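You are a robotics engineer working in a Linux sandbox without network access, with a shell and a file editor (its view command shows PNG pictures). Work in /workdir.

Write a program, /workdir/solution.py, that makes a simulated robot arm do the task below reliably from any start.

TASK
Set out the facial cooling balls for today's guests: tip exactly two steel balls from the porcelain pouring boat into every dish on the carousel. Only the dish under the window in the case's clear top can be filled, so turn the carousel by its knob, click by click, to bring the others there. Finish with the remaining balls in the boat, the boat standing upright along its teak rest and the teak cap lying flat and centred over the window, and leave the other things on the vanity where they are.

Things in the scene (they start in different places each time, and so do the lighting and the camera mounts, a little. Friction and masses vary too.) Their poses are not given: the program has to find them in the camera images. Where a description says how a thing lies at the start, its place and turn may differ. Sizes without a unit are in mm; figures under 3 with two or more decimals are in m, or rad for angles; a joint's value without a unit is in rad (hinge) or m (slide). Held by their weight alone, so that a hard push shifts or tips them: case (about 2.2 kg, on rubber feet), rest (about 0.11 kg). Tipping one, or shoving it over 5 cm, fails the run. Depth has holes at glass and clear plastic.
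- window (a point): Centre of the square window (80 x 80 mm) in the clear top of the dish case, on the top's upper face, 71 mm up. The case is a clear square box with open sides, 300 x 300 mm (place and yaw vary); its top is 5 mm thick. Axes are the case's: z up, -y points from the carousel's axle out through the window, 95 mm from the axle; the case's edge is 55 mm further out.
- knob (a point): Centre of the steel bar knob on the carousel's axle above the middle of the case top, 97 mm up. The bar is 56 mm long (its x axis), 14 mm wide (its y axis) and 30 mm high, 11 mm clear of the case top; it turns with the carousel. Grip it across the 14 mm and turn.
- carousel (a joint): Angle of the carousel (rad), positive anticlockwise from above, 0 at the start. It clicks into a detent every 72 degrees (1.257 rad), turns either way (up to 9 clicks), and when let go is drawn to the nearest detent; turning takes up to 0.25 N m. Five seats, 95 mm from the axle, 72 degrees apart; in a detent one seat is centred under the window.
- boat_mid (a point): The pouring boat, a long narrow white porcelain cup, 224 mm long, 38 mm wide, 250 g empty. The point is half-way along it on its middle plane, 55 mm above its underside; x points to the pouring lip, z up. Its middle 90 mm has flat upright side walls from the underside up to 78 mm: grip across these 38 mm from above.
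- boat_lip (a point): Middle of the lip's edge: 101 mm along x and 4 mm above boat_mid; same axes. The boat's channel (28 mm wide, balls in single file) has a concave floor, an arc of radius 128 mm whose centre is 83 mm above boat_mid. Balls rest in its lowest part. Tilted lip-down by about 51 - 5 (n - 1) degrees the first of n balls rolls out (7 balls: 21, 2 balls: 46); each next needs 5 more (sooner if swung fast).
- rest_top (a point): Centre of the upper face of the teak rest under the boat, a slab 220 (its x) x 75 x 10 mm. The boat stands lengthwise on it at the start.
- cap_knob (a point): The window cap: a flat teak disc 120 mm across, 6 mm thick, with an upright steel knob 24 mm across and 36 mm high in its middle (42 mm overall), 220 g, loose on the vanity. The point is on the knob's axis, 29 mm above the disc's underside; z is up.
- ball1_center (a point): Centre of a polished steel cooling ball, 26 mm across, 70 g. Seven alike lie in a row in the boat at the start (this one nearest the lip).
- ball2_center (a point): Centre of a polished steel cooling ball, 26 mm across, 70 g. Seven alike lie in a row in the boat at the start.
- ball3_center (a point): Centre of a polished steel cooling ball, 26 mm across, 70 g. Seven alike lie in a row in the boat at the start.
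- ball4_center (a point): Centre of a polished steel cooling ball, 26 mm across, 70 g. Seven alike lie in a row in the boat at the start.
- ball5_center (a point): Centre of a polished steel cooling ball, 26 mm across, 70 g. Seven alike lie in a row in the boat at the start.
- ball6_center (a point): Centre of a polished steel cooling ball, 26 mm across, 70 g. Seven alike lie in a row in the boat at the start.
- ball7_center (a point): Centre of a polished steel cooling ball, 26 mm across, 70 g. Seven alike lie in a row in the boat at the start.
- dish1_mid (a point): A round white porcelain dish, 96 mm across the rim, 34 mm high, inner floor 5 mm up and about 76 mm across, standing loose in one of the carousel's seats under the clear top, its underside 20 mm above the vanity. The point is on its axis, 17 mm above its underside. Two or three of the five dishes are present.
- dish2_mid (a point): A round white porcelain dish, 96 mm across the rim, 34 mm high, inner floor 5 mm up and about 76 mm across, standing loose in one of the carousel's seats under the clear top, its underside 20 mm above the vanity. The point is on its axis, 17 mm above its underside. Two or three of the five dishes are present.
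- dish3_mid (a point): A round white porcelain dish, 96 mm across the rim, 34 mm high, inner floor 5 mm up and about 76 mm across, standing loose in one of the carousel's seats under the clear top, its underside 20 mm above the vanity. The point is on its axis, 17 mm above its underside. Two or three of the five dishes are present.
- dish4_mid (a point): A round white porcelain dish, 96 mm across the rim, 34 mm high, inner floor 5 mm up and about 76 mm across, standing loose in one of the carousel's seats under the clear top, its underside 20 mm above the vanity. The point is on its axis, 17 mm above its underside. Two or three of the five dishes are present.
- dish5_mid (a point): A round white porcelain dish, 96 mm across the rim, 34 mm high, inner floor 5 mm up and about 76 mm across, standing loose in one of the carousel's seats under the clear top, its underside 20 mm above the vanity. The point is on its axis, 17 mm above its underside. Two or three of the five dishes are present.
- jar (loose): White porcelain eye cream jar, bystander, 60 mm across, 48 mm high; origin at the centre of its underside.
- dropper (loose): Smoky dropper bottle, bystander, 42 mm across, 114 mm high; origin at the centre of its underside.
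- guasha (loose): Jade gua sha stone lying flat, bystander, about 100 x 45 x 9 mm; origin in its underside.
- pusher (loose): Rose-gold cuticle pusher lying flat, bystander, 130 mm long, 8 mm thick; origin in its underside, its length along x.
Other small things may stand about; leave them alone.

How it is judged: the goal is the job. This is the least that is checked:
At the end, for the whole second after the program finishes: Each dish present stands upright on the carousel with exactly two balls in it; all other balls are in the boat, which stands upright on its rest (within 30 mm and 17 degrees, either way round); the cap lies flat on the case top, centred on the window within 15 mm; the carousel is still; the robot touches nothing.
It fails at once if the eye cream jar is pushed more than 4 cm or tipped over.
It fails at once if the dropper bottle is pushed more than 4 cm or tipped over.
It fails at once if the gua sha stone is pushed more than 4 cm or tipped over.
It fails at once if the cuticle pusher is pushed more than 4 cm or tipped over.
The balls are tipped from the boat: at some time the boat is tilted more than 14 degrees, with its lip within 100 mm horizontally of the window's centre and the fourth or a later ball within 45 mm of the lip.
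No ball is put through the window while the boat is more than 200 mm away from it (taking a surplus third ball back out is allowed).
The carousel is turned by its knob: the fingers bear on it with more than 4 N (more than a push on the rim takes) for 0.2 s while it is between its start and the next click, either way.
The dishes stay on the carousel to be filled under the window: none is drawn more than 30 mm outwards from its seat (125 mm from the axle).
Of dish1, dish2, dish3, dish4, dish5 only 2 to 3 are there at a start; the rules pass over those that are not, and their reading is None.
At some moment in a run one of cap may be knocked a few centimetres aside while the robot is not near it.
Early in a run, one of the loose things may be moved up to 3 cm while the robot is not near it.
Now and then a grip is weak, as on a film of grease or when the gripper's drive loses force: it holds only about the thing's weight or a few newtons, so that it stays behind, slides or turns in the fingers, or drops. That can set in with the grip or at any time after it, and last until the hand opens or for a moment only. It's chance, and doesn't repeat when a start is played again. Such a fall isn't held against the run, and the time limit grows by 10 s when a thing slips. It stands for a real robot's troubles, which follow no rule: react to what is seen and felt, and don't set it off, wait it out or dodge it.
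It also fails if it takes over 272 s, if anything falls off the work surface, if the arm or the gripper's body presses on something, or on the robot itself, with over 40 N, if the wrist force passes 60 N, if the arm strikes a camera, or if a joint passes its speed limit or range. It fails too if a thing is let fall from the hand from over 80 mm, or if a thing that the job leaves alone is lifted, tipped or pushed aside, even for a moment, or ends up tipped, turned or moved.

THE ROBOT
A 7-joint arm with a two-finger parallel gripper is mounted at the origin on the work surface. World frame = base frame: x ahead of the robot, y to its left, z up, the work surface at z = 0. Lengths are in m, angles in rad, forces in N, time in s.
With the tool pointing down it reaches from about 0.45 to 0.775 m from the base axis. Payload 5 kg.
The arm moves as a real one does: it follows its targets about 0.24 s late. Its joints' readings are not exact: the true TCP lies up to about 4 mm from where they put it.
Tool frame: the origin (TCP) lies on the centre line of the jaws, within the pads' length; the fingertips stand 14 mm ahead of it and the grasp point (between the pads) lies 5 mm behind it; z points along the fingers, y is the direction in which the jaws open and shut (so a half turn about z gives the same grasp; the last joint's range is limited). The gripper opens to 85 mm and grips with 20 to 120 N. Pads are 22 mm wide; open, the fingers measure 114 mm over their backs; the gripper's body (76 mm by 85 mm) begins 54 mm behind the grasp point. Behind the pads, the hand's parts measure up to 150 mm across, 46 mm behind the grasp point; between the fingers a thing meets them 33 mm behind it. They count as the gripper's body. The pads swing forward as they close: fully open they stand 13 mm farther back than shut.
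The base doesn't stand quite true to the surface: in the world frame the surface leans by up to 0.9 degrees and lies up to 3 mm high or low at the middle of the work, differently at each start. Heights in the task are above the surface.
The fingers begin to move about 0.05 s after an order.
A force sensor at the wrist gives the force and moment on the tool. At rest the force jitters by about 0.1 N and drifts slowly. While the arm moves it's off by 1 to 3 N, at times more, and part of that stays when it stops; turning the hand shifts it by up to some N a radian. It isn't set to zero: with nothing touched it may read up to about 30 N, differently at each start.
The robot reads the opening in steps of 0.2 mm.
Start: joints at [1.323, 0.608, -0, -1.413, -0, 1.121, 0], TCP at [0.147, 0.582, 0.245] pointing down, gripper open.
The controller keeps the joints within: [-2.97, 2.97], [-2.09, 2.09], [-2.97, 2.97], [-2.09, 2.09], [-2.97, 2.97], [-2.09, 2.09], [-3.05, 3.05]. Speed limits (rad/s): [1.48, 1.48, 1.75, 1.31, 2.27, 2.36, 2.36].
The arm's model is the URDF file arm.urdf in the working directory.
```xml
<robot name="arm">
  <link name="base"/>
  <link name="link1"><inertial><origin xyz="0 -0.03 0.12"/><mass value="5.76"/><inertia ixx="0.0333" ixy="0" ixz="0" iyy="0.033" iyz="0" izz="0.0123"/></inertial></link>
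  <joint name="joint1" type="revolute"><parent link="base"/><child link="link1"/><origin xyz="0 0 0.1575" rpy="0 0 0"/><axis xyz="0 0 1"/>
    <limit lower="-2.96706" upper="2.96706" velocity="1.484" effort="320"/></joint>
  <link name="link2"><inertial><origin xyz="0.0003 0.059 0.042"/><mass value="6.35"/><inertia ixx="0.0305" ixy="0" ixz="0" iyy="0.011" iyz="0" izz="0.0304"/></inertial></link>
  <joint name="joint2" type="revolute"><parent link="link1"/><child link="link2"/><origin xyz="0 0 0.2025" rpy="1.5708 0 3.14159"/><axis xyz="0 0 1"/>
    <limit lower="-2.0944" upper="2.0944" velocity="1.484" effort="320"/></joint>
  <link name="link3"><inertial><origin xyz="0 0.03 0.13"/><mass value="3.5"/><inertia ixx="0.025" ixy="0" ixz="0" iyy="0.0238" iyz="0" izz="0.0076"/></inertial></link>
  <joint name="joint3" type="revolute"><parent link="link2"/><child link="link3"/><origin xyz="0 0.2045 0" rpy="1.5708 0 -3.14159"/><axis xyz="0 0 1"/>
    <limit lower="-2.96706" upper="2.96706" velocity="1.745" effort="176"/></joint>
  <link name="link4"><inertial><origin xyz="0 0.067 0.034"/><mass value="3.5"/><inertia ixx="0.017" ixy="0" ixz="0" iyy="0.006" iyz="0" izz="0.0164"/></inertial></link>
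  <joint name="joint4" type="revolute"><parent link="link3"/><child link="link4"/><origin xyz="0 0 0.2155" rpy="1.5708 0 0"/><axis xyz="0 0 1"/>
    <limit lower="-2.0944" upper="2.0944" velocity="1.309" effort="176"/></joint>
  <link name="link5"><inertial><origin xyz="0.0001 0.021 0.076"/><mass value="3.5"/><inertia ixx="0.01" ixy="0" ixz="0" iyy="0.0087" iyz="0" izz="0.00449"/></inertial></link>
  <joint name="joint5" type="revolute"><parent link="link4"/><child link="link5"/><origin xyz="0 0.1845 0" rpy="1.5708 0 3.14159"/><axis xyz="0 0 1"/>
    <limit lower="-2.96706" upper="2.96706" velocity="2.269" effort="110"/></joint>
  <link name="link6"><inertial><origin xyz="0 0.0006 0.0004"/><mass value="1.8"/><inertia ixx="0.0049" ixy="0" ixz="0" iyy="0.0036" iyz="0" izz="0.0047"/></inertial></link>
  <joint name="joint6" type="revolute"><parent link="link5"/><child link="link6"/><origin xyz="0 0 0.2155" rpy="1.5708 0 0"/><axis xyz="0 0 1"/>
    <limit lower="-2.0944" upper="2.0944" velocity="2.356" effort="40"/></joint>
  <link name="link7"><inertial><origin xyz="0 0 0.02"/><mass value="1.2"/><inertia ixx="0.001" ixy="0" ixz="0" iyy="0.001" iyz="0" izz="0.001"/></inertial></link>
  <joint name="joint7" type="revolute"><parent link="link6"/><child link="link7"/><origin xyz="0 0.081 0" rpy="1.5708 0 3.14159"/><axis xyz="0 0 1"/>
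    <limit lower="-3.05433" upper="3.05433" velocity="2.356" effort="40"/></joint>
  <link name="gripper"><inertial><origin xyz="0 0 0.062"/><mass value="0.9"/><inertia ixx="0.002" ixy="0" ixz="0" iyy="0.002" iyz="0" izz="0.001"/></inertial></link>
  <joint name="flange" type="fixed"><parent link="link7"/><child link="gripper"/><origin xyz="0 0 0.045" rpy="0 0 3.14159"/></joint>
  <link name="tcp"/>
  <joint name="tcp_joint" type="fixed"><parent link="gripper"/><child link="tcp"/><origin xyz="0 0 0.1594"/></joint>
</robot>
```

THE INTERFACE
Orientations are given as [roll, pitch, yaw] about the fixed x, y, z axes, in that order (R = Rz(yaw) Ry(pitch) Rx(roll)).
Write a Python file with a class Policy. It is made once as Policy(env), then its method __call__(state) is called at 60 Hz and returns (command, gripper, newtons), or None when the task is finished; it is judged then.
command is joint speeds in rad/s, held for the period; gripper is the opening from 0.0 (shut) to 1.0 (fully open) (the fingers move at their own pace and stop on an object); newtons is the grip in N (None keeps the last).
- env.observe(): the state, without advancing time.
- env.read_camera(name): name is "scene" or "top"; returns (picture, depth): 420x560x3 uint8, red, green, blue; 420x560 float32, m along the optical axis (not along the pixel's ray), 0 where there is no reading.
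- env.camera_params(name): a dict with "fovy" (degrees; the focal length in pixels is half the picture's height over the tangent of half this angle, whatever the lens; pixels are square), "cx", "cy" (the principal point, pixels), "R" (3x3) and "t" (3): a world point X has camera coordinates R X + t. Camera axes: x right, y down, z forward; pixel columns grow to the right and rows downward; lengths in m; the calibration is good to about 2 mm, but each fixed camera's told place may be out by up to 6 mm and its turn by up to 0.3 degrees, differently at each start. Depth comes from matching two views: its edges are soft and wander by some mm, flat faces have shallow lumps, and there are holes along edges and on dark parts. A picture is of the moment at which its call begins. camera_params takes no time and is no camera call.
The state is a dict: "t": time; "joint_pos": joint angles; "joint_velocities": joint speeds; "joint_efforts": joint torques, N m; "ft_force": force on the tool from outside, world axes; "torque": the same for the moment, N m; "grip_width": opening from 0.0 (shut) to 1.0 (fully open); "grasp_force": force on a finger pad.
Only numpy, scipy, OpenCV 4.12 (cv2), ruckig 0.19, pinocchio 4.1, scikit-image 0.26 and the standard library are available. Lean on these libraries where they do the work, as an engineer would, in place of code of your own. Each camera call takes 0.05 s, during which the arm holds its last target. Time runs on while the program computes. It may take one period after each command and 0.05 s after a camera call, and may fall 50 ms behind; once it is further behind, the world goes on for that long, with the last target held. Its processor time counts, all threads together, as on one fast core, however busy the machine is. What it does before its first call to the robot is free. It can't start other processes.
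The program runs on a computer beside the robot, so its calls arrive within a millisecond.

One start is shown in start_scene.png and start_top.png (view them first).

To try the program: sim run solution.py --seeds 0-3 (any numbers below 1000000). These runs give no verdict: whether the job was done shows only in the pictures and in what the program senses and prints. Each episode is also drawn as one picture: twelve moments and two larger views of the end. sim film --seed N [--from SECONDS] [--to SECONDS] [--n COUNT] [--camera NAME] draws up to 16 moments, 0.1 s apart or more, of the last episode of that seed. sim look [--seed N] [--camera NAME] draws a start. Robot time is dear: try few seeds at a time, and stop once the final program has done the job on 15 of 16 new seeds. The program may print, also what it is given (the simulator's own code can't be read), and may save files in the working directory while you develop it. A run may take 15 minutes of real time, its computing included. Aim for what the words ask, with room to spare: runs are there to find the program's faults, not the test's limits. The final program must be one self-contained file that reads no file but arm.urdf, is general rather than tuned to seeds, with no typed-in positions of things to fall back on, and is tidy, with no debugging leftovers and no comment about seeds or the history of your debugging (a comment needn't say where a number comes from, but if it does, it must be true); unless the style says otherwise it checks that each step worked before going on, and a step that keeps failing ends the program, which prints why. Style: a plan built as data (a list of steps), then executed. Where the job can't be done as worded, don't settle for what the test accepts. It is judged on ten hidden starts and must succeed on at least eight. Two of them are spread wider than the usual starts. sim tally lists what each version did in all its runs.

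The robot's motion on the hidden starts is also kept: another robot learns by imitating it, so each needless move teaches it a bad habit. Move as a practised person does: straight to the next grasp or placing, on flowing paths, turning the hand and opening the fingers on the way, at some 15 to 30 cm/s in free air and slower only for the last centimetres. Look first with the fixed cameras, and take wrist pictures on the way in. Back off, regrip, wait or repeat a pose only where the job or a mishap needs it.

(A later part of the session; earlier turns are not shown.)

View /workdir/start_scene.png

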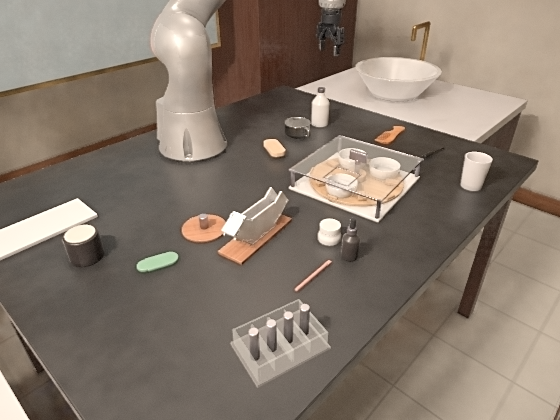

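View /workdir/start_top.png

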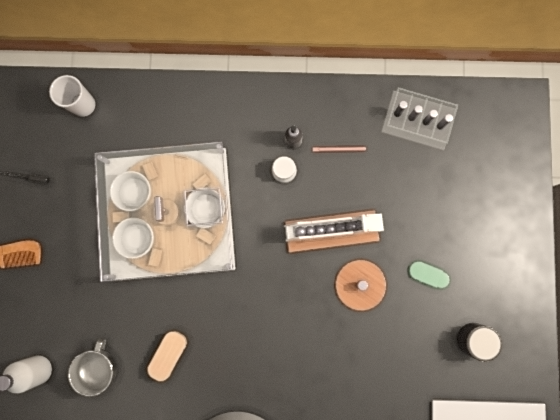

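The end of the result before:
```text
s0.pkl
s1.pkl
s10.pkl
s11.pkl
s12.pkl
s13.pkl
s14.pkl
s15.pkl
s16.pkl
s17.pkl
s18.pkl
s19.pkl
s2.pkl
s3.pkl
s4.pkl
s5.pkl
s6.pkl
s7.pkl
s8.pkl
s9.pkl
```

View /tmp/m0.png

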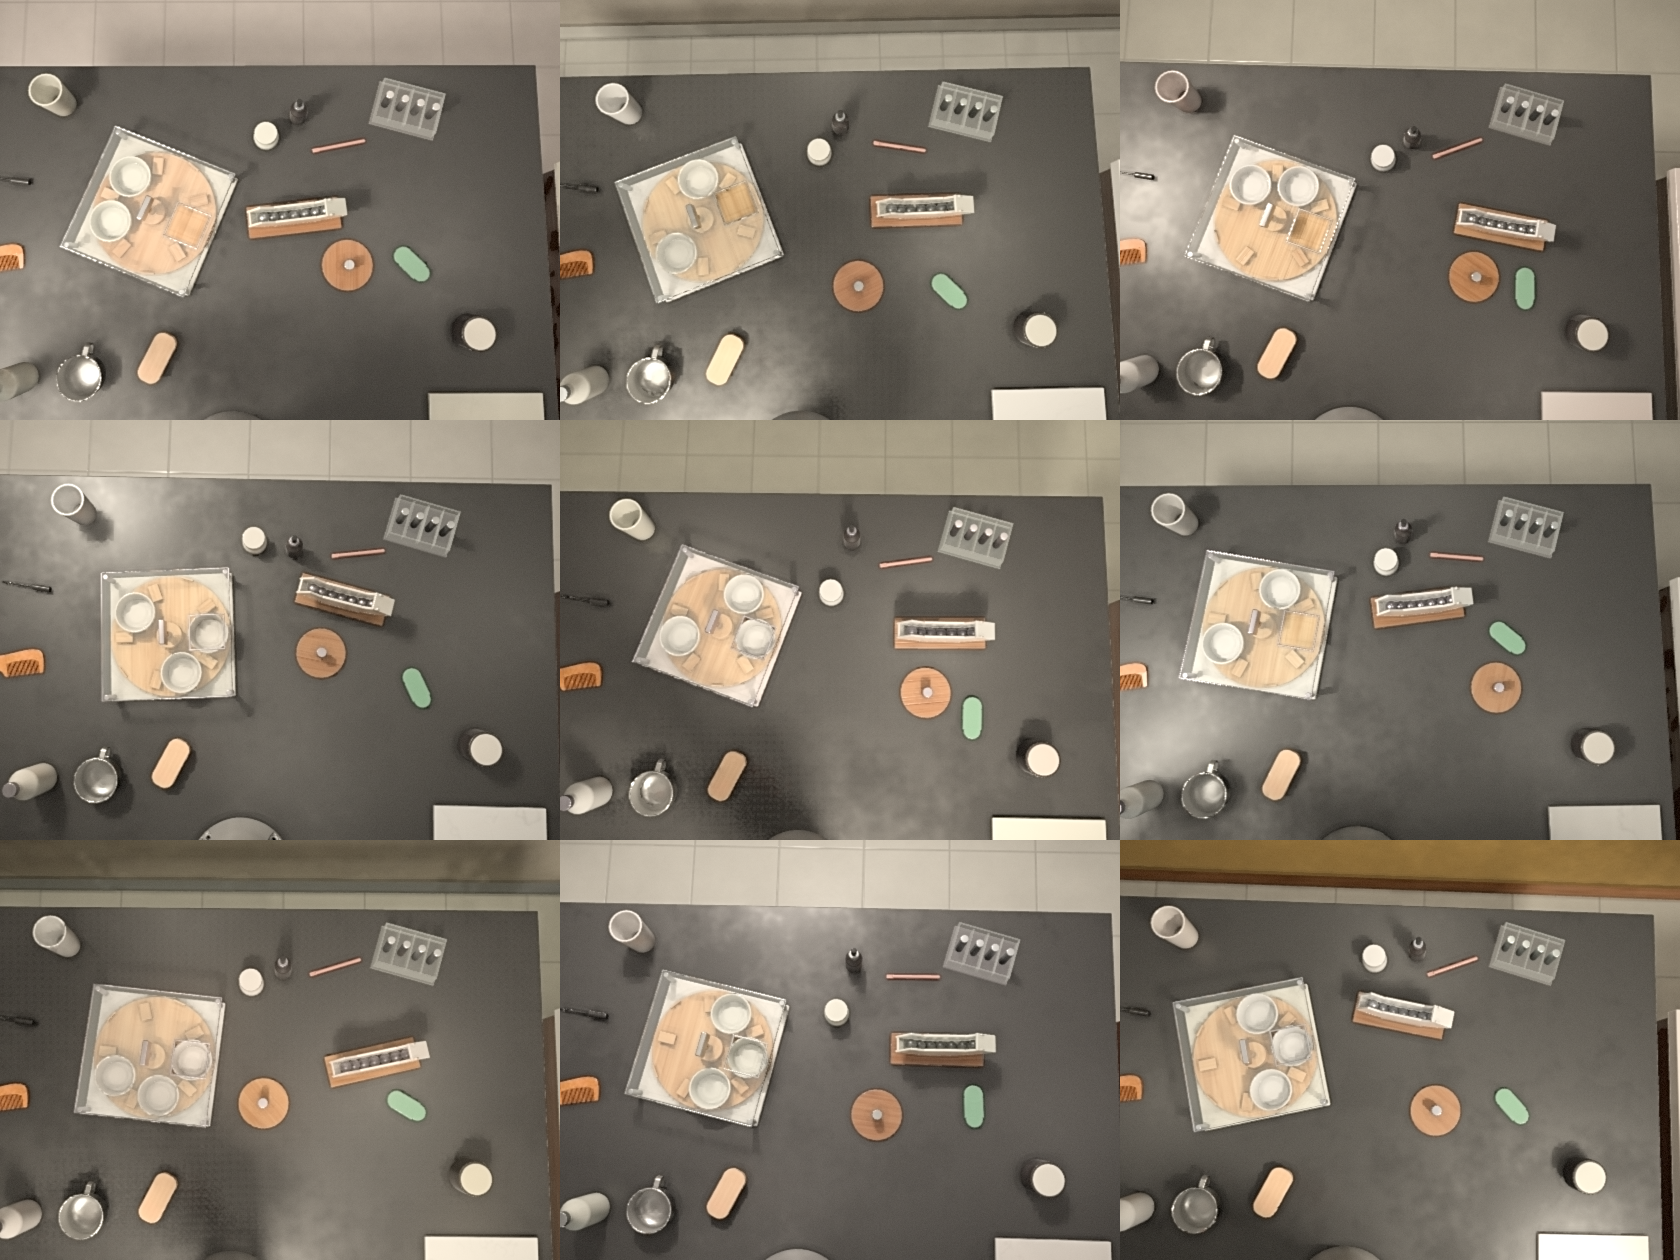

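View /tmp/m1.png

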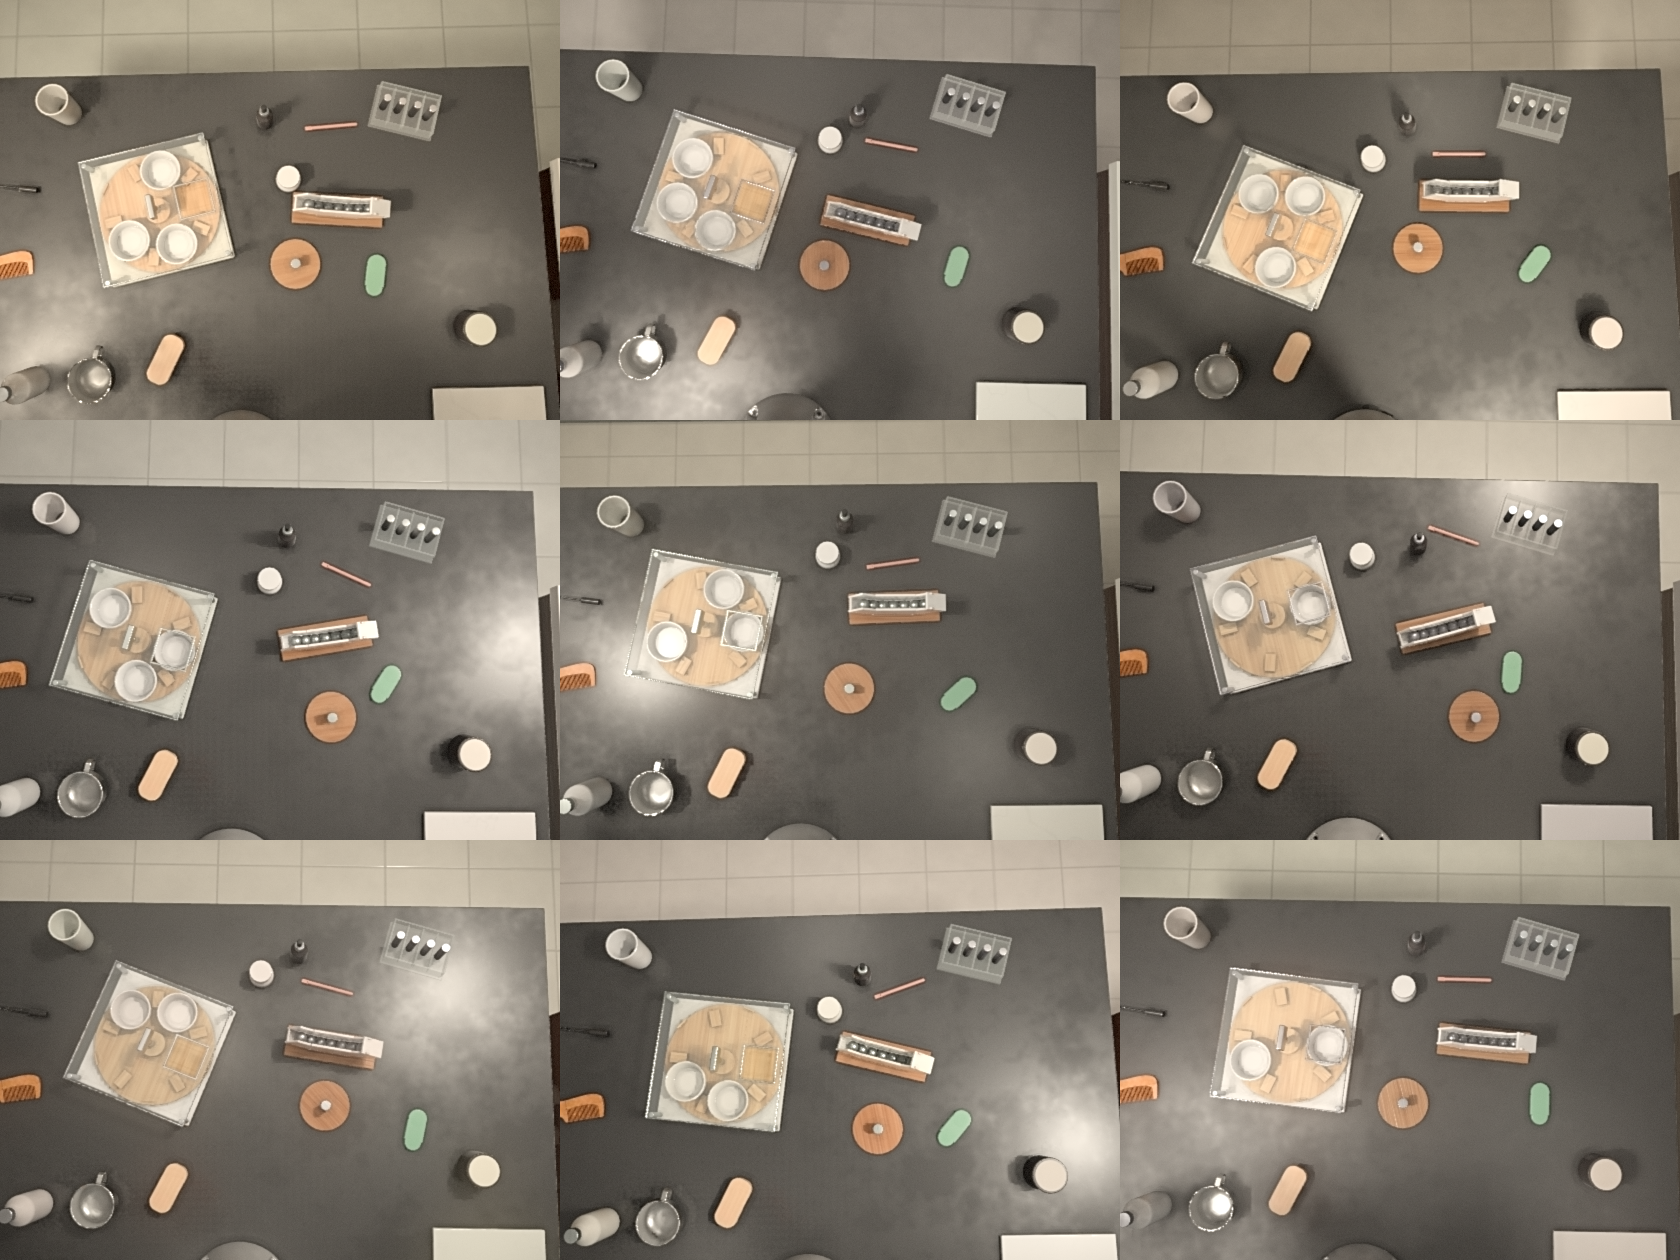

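```bash
cd /workdir; cat > /tmp/d.py <<'E'
import pickle,cv2,numpy as np
def cloud(dep,p):
    f=210/np.tan(np.radians(p['fovy'])/2)
    v,u=np.mgrid[:420,:560]
    c=np.stack([(u-p['cx'])/f*dep,(v-p['cy'])/f*dep,dep],-1)
    return (c-p['t'])@p['R']
rows=[]
for s in (0,4):
  d=pickle.load(open(f'data/s{s}.pkl','rb'))
  row=[]
  for n in ('top','scene'):
    im,dep=d[n][0]; X=cloud(dep,d[n+'_p'])
    print(n,-d[n+'_p']['R'].T@d[n+'_p']['t'], np.std((d[n][0][1]-d[n][1][1])[(dep>0)&(d[n][1][1]>0)]),np.median(np.abs(d[n][0][1]-d[n][1][1])), np.std(d[n][0][0].astype(float)-d[n][1][0]))
    h=cv2.applyColorMap(np.clip((X[...,2]+.01)/.13*255,0,255).astype(np.uint8),cv2.COLORMAP_TURBO); h[dep==0]=0
    c=h[100:320,50:450] if n=='top' else h[100:320,120:440]
    row.append(cv2.resize(c,None,fx=2.6,fy=2.6,interpolation=cv2.INTER_NEAREST))
  rows.append(np.hstack(row))
cv2.imwrite('/tmp/d.png',np.vstack(rows))
E
python /tmp/d.py
```

View /tmp/d.png

```text
top [ 0.43671916 -0.13192461  1.22025268] 0.0057246173 0.0026815534 2.118918828820748
scene [ 1.18597454 -0.82120649  0.69792441] 0.010336442 0.0037530065 2.403041890491064
top [ 0.43092367 -0.12097313  1.24633009] 0.006234309 0.0028814077 2.103781821168051
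scene [ 1.20795735 -0.79773361  0.68712118] 0.008958964 0.0037362576 2.3838350829851125
```

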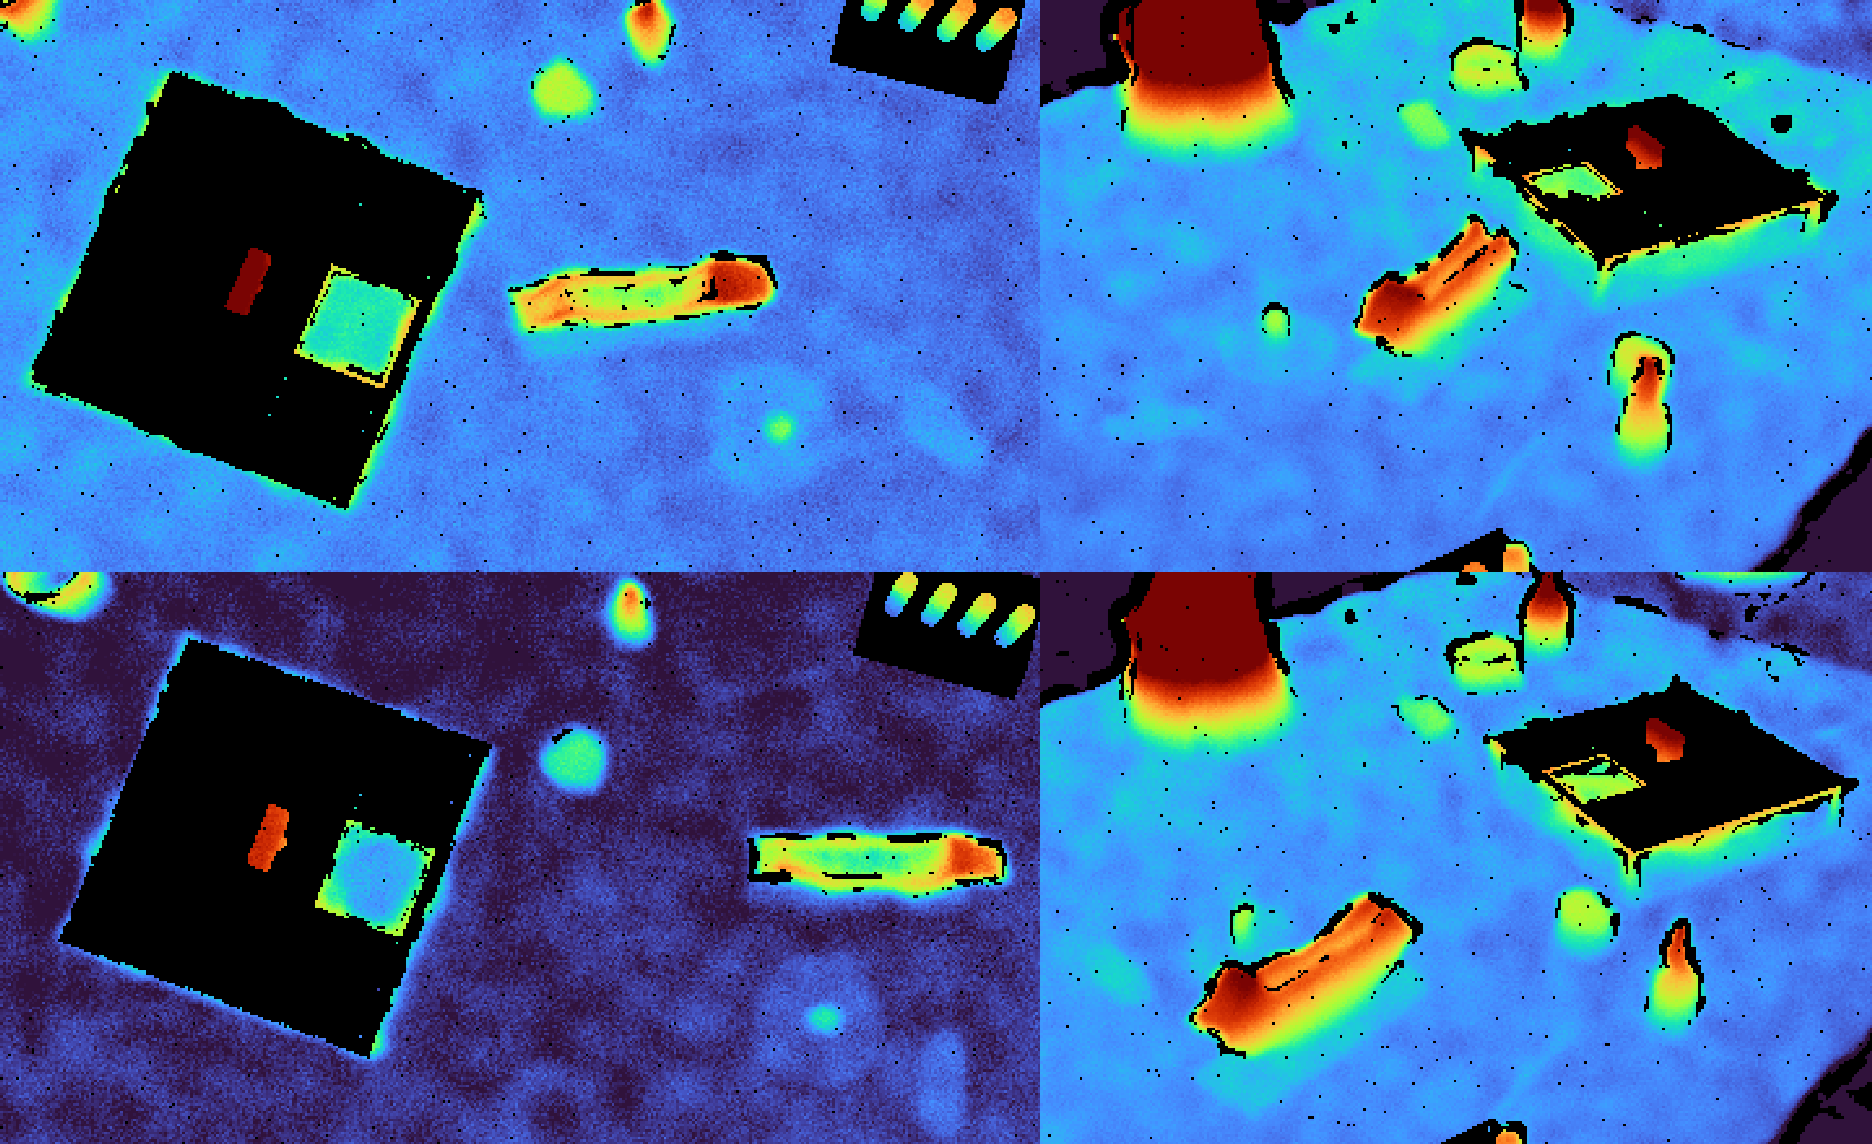

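```bash
cd /workdir; cat > /tmp/c.py <<'E'
import pickle,cv2,numpy as np
class Cam:
    def __init__(s,p):
        s.f=210/np.tan(np.radians(p['fovy'])/2); s.c=np.array([p['cx'],p['cy']]); s.R=p['R']; s.t=p['t']; s.o=-s.R.T@s.t
    def proj(s,X):
        c=X@s.R.T+s.t; return c[...,:2]/c[...,2:]*s.f+s.c
    def ray(s,uv):
        d=(uv-s.c)/s.f; return np.concatenate([d,np.ones_like(d[...,:1])],-1)@s.R
    def at(s,uv,z):
        r=s.ray(uv); return s.o+r*((z-s.o[2])/r[...,2:])
    def cloud(s,dep):
        v,u=np.mgrid[:420,:560]; return s.o+s.ray(np.stack([u,v],-1).astype(float))*dep[...,None]
def load(s): return pickle.load(open(f'/workdir/data/s{s}.pkl','rb'))
E
cat > /tmp/e.py <<'E'
import sys; sys.path.insert(0,'/tmp')
from c import *
np.set_printoptions(precision=1,suppress=True,linewidth=200)
tiles=[];res=[]
for s in range(20):
    d=load(s); out=[];kn=[]
    for n in ('top','scene'):
        cam=Cam(d[n+'_p']); im,dep=d[n][0]; X=cam.cloud(dep)
        m=(dep>0)&(abs(X[...,2])<.03)&(X[...,0]>.3)&(X[...,0]<.85)&(abs(X[...,1])<.45)
        P=X[m]; A=np.c_[np.ones(len(P)),P[:,0]-.6,P[:,1]]; k=np.ones(len(P),bool)
        for th in (.01,.006,.005,.005):
            c=np.linalg.lstsq(A[k],P[k,2],rcond=None)[0]; k=abs(A@c-P[:,2])<th
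        out+=[c[0]*1e3,*np.degrees(c[1:])*10]
        hole=cv2.morphologyEx((dep==0).astype(np.uint8),cv2.MORPH_OPEN,np.ones((3,3)))
        N,l,st,ce=cv2.connectedComponentsWithStats(hole); 
        w=cam.at(ce,.071); ok=(w[:,0]>.3)&(w[:,0]<.9)&(abs(w[:,1])<.5); ok[0]=0
        i=np.argmax(st[:,4]*ok)
        cs=cv2.findContours((l==i).astype(np.uint8),cv2.RETR_EXTERNAL,cv2.CHAIN_APPROX_NONE)[0][0]
        hull=np.zeros_like(hole); cv2.fillPoly(hull,[cv2.convexHull(cs)],1)
        r=cv2.minAreaRect((cam.at(cs[:,0].astype(float),.071)[:,:2]*1e3).astype(np.float32))
        km=(hull>0)&(dep>0)&(X[...,2]>.075+c[0])&(np.linalg.norm(X[...,:2]*1e3-r[0],axis=-1)<50)
        v,u=np.nonzero(km); uv=np.array([u.mean(),v.mean()]); kp=cam.at(uv,.097)*1e3
        kn.append((cam.o,cam.ray(uv)))
        if n=='top': out+=[*r[0],*r[1],r[2],*(kp[:2]-r[0])]; k0=kp
        else: out+=list(kp[:2]-k0[:2])
    (o1,r1),(o2,r2)=kn; t=np.linalg.lstsq(np.c_[r1,-r2],o2-o1,rcond=None)[0]
    out+=[((o1+r1*t[0])[2]-.097)*1e3, np.linalg.norm(o1+r1*t[0]-o2-r2*t[1])*1e3]
    print(s,np.array(out))
    im=d['scene'][0][0]; tiles.append(cv2.resize(np.mean([x[0] for x in d['scene']],0).astype(np.uint8)[170:290,190:340,::-1],None,fx=4,fy=4,interpolation=cv2.INTER_CUBIC))
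cv2.imwrite('/tmp/d.png',np.vstack([np.hstack(tiles[i:i+3]) for i in (0,3,6)]))
E
python /tmp/e.py
```

View /tmp/d.png

```text
0 [ 12.1  -0.3   5.  587.3 190.1 310.7 309.9  67.3  -1.8  -1.5  17.4  -5.5   7.8 -34.3  25.6  25.1   9.7]
1 [  -1.8   -8.4    2.7  566.8  236.   300.3  307.3   20.2    1.    -0.8   -6.4   -8.1    1.8  268.8 -710.4 -482.7  510.5]
2 [  7.9   2.6   5.6 562.5 192.  309.1 305.2  71.5   0.4  -3.1   0.3   1.1   9.  -11.2   7.    7.6   3.9]
3 [   6.     8.1    0.7  545.8  181.5  304.8  303.1    4.3   -0.9   -1.7   -3.9    8.3    2.1  293.1 -633.5 -584.4  409.1]
4 [ -6.2  -5.6  -2.1 595.1 200.1 301.5 299.4  70.5  -0.1  -0.8  14.2  -6.4  -1.2 -14.2  14.1  11.1   1.7]
 ** On entry to DLASCL parameter number  4 had an illegal value
 ** On entry to DLASCL parameter number  4 had an illegal value
 ** On entry to DLASCL parameter number  4 had an illegal value
 ** On entry to DLASCL parameter number  4 had an illegal value
 ** On entry to DLASCL parameter number  5 had an illegal value
 ** On entry to DLASCL parameter number  4 had an illegal value
/tmp/e.py:22: RuntimeWarning: Mean of empty slice.
  v,u=np.nonzero(km); uv=np.array([u.mean(),v.mean()]); kp=cam.at(uv,.097)*1e3
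numpy/_core/_methods.py:144: RuntimeWarning: invalid value encountered in scalar divide
  ret = ret.dtype.type(ret / rcount)
Traceback (most recent call last):
  File "/tmp/e.py", line 26, in <module>
    (o1,r1),(o2,r2)=kn; t=np.linalg.lstsq(np.c_[r1,-r2],o2-o1,rcond=None)[0]
                          ~~~~~~~~~~~~~~~^^^^^^^^^^^^^^^^^^^^^^^^^^^^^^^^
numpy.linalg.LinAlgError: SVD did not converge in Linear Least Squares
```

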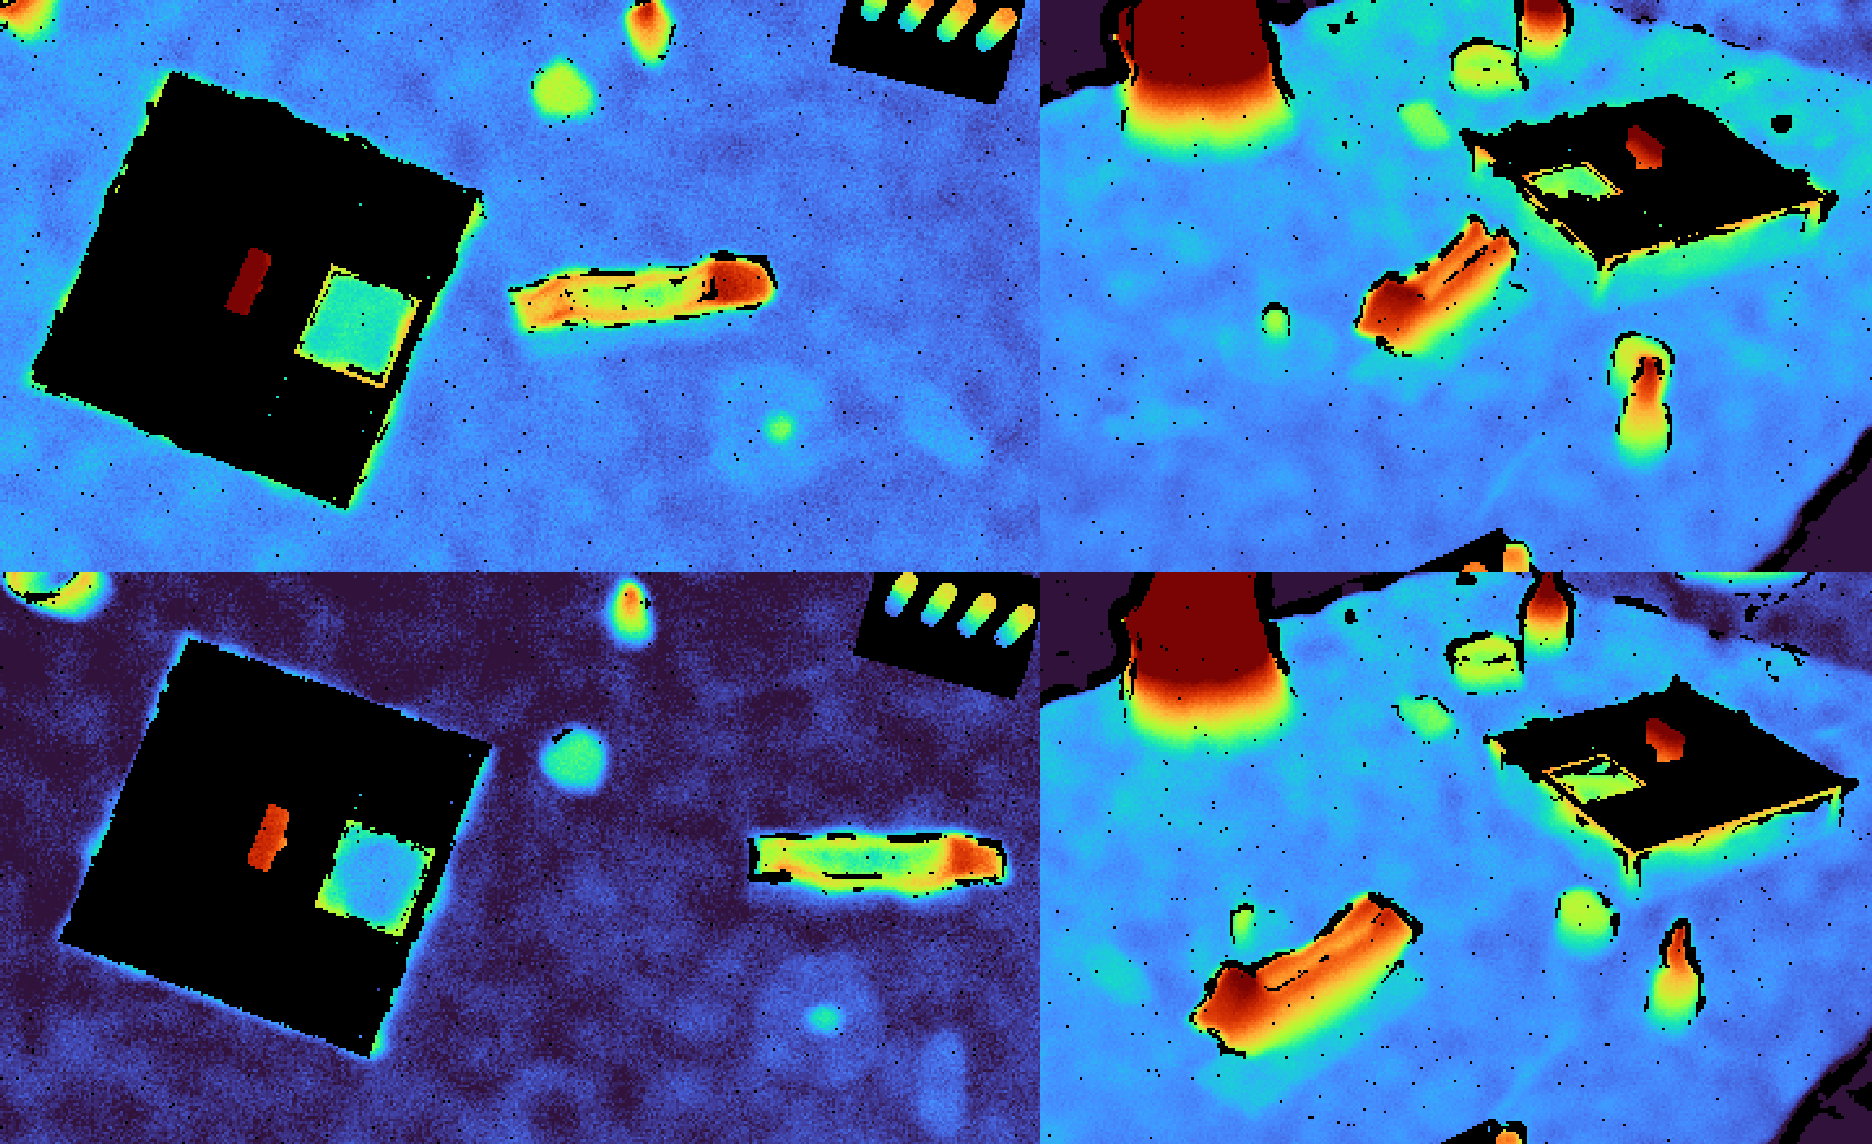

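```bash
cd /workdir; cat > /tmp/e.py <<'E'
import sys; sys.path.insert(0,'/tmp')
from c import *
np.set_printoptions(precision=1,suppress=True,linewidth=200)
tiles=[];t2=[]
for s in range(20):
    d=load(s); out=[];kn=[]
    for n in ('top','scene'):
        cam=Cam(d[n+'_p']); im,dep=d[n][0]; X=cam.cloud(dep)
        m=(dep>0)&(abs(X[...,2])<.03)&(X[...,0]>.3)&(X[...,0]<.85)&(abs(X[...,1])<.45)
        P=X[m]; A=np.c_[np.ones(len(P)),P[:,0]-.6,P[:,1]]; k=np.ones(len(P),bool)
        for th in (.01,.006,.005,.005):
            c=np.linalg.lstsq(A[k],P[k,2],rcond=None)[0]; k=abs(A@c-P[:,2])<th
        out+=[c[0]*1e3,*np.degrees(c[1:])*10]
        if n=='top':
          hole=cv2.morphologyEx((dep==0).astype(np.uint8),cv2.MORPH_OPEN,np.ones((3,3)))
          N,l,st,ce=cv2.connectedComponentsWithStats(hole); 
          w=cam.at(ce,.071); ok=(w[:,0]>.3)&(w[:,0]<.9)&(abs(w[:,1])<.5); ok[0]=0
          i=np.argmax(st[:,4]*ok)
          cs=cv2.findContours((l==i).astype(np.uint8),cv2.RETR_EXTERNAL,cv2.CHAIN_APPROX_NONE)[0][0]
          r=cv2.minAreaRect((cam.at(cs[:,0].astype(float),.071)[:,:2]*1e3).astype(np.float32))
        km=(dep>0)&(X[...,2]>.065+c[0])&(np.linalg.norm(X[...,:2]*1e3-r[0],axis=-1)<50)
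        v,u=np.nonzero(km); uv=np.array([u.mean(),v.mean()]); kp=cam.at(uv,.097)*1e3
        kn.append((cam.o,cam.ray(uv)))
        if n=='top': out+=[*r[0],*r[1],r[2],*(kp[:2]-r[0])]; k0=kp
        else: out+=list(kp[:2]-k0[:2])
        a,b=uv.astype(int); crop=im[b-20:b+20,a-20:a+20,::-1].copy(); c2=crop.copy(); c2[dep[b-20:b+20,a-20:a+20]==0]//=3
        t2.append(cv2.resize(np.hstack([crop,c2]),None,fx=5,fy=5,interpolation=0))
    (o1,r1),(o2,r2)=kn; t=np.linalg.lstsq(np.c_[r1,-r2],o2-o1,rcond=None)[0]
    out+=[((o1+r1*t[0])[2]-.097)*1e3, np.linalg.norm(o1+r1*t[0]-o2-r2*t[1])*1e3]
    print(s,np.array(out))
    im=d['scene'][0][0]; tiles.append(cv2.resize(np.mean([x[0] for x in d['scene']],0).astype(np.uint8)[170:290,190:340,::-1],None,fx=4,fy=4,interpolation=cv2.INTER_CUBIC))
cv2.imwrite('/tmp/d.png',np.vstack([np.hstack(tiles[i:i+3]) for i in (0,3,6)]))
cv2.imwrite('/tmp/d2.png',np.vstack([np.hstack(t2[i:i+4]) for i in range(0,24,4)]))
E
python /tmp/e.py
```

View /tmp/d.png

View /tmp/d2.png

```text
0 [ 12.1  -0.3   5.  587.3 190.1 310.7 309.9  67.3  -1.8  -1.5  17.4  -5.5   7.8 -20.8  19.8  16.5   3.5]
1 [ -1.8  -8.4   2.7 566.8 236.  300.3 307.3  20.2   1.   -0.8  -6.4  -8.1   1.8   9.7 -15.3  -8.5   1.7]
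2 [  7.9   2.6   5.6 562.5 192.  309.1 305.2  71.5   0.4  -3.1   0.3   1.1   9.  -10.9   5.9   7.1   4.4]
3 [  6.    8.1   0.7 545.8 181.5 304.8 303.1   4.3  -0.9  -1.7  -3.9   8.3   2.1   4.8  -6.6  -4.3   0.5]
4 [ -6.2  -5.6  -2.1 595.1 200.1 301.5 299.4  70.5  -0.1  -0.8  14.2  -6.4  -1.2  -7.3  11.2   6.7   1.5]
5 [ -3.5  -0.7   7.8 590.1 220.  309.2 302.4  79.7  -0.5  -2.7   1.5  -3.5   7.9  -4.4   0.5   2.5   3.1]
6 [  9.7  -6.3  -1.3 571.1 190.2 308.7 306.6  84.    0.1  -1.1   5.1  -4.8   1.6  -1.2   5.6   2.1   2.5]
7 [  4.    5.3   5.6 575.5 223.5 305.8 303.2  77.6  -0.2  -1.8   5.2   1.    8.2  -4.4  15.7   5.7   5.8]
8 [  6.7  -3.4  -0.2 561.6 228.  310.5 305.   12.8   0.7  -1.1  -3.6  -3.3  -2.9  15.2 -14.6 -11.3   2.6]
9 [ -0.4  -5.3  -3.4 600.2 189.1 299.4 299.8  12.7   0.9  -0.3   2.   -6.8  -0.1  -8.7  -1.8   4.3   7.6]
10 [ -5.7  -6.5   5.6 599.8 182.1 302.1 300.9  73.6   0.4  -0.6   5.   -5.4   4.9  -0.8   9.5   3.    5.1]
11 [ -3.4   1.3  -3.3 538.3 198.3 300.5 303.7  68.6   1.4   0.   -7.4   0.5  -2.8   9.  -12.4  -8.2   1.1]
12 [ -0.2   6.9  -2.8 556.6 229.7 301.2 305.5  75.3  -0.8  -0.2  -5.1   5.5  -4.3  12.2 -18.9 -11.9   2.5]
13 [  3.8  -3.3   2.7 597.8 226.1 306.3 301.2  79.   -0.2  -1.7   0.1  -4.4   2.7  -4.   -5.6   0.9   6.4]
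14 [ -0.4   3.6  -3.9 587.2 196.7 302.8 299.9  16.7  -1.1   0.1   5.1   4.2   1.   -1.2   0.3   0.7   0.7]
15 [ -1.4  -1.    7.5 582.3 223.1 307.3 304.7  69.3  -1.1  -1.9  -1.7   2.4   8.5   1.6  -1.1  -1.1   0.6]
16 [  1.4  -1.7  -5.6 571.2 191.2 300.7 301.7  83.    0.7   0.    3.2  -2.9  -0.8   9.9   3.8  -4.5   9.7]
17 [  5.    0.5   7.5 584.5 188.2 310.3 307.6  83.    0.5  -3.3   2.4   2.4   6.9   4.4  -1.8  -2.8   2.3]
18 [  0.2   6.7   3.  565.4 217.3 307.7 307.6  72.1  -1.   -2.5   1.6   7.1   3.9   6.7  -0.3  -3.8   4.9]
19 [ -2.5   4.6   5.3 567.3 231.4 304.3 303.9  70.3  -0.1  -1.6   3.3   0.9   6.2 -10.4   2.2   6.1   6.4]
```

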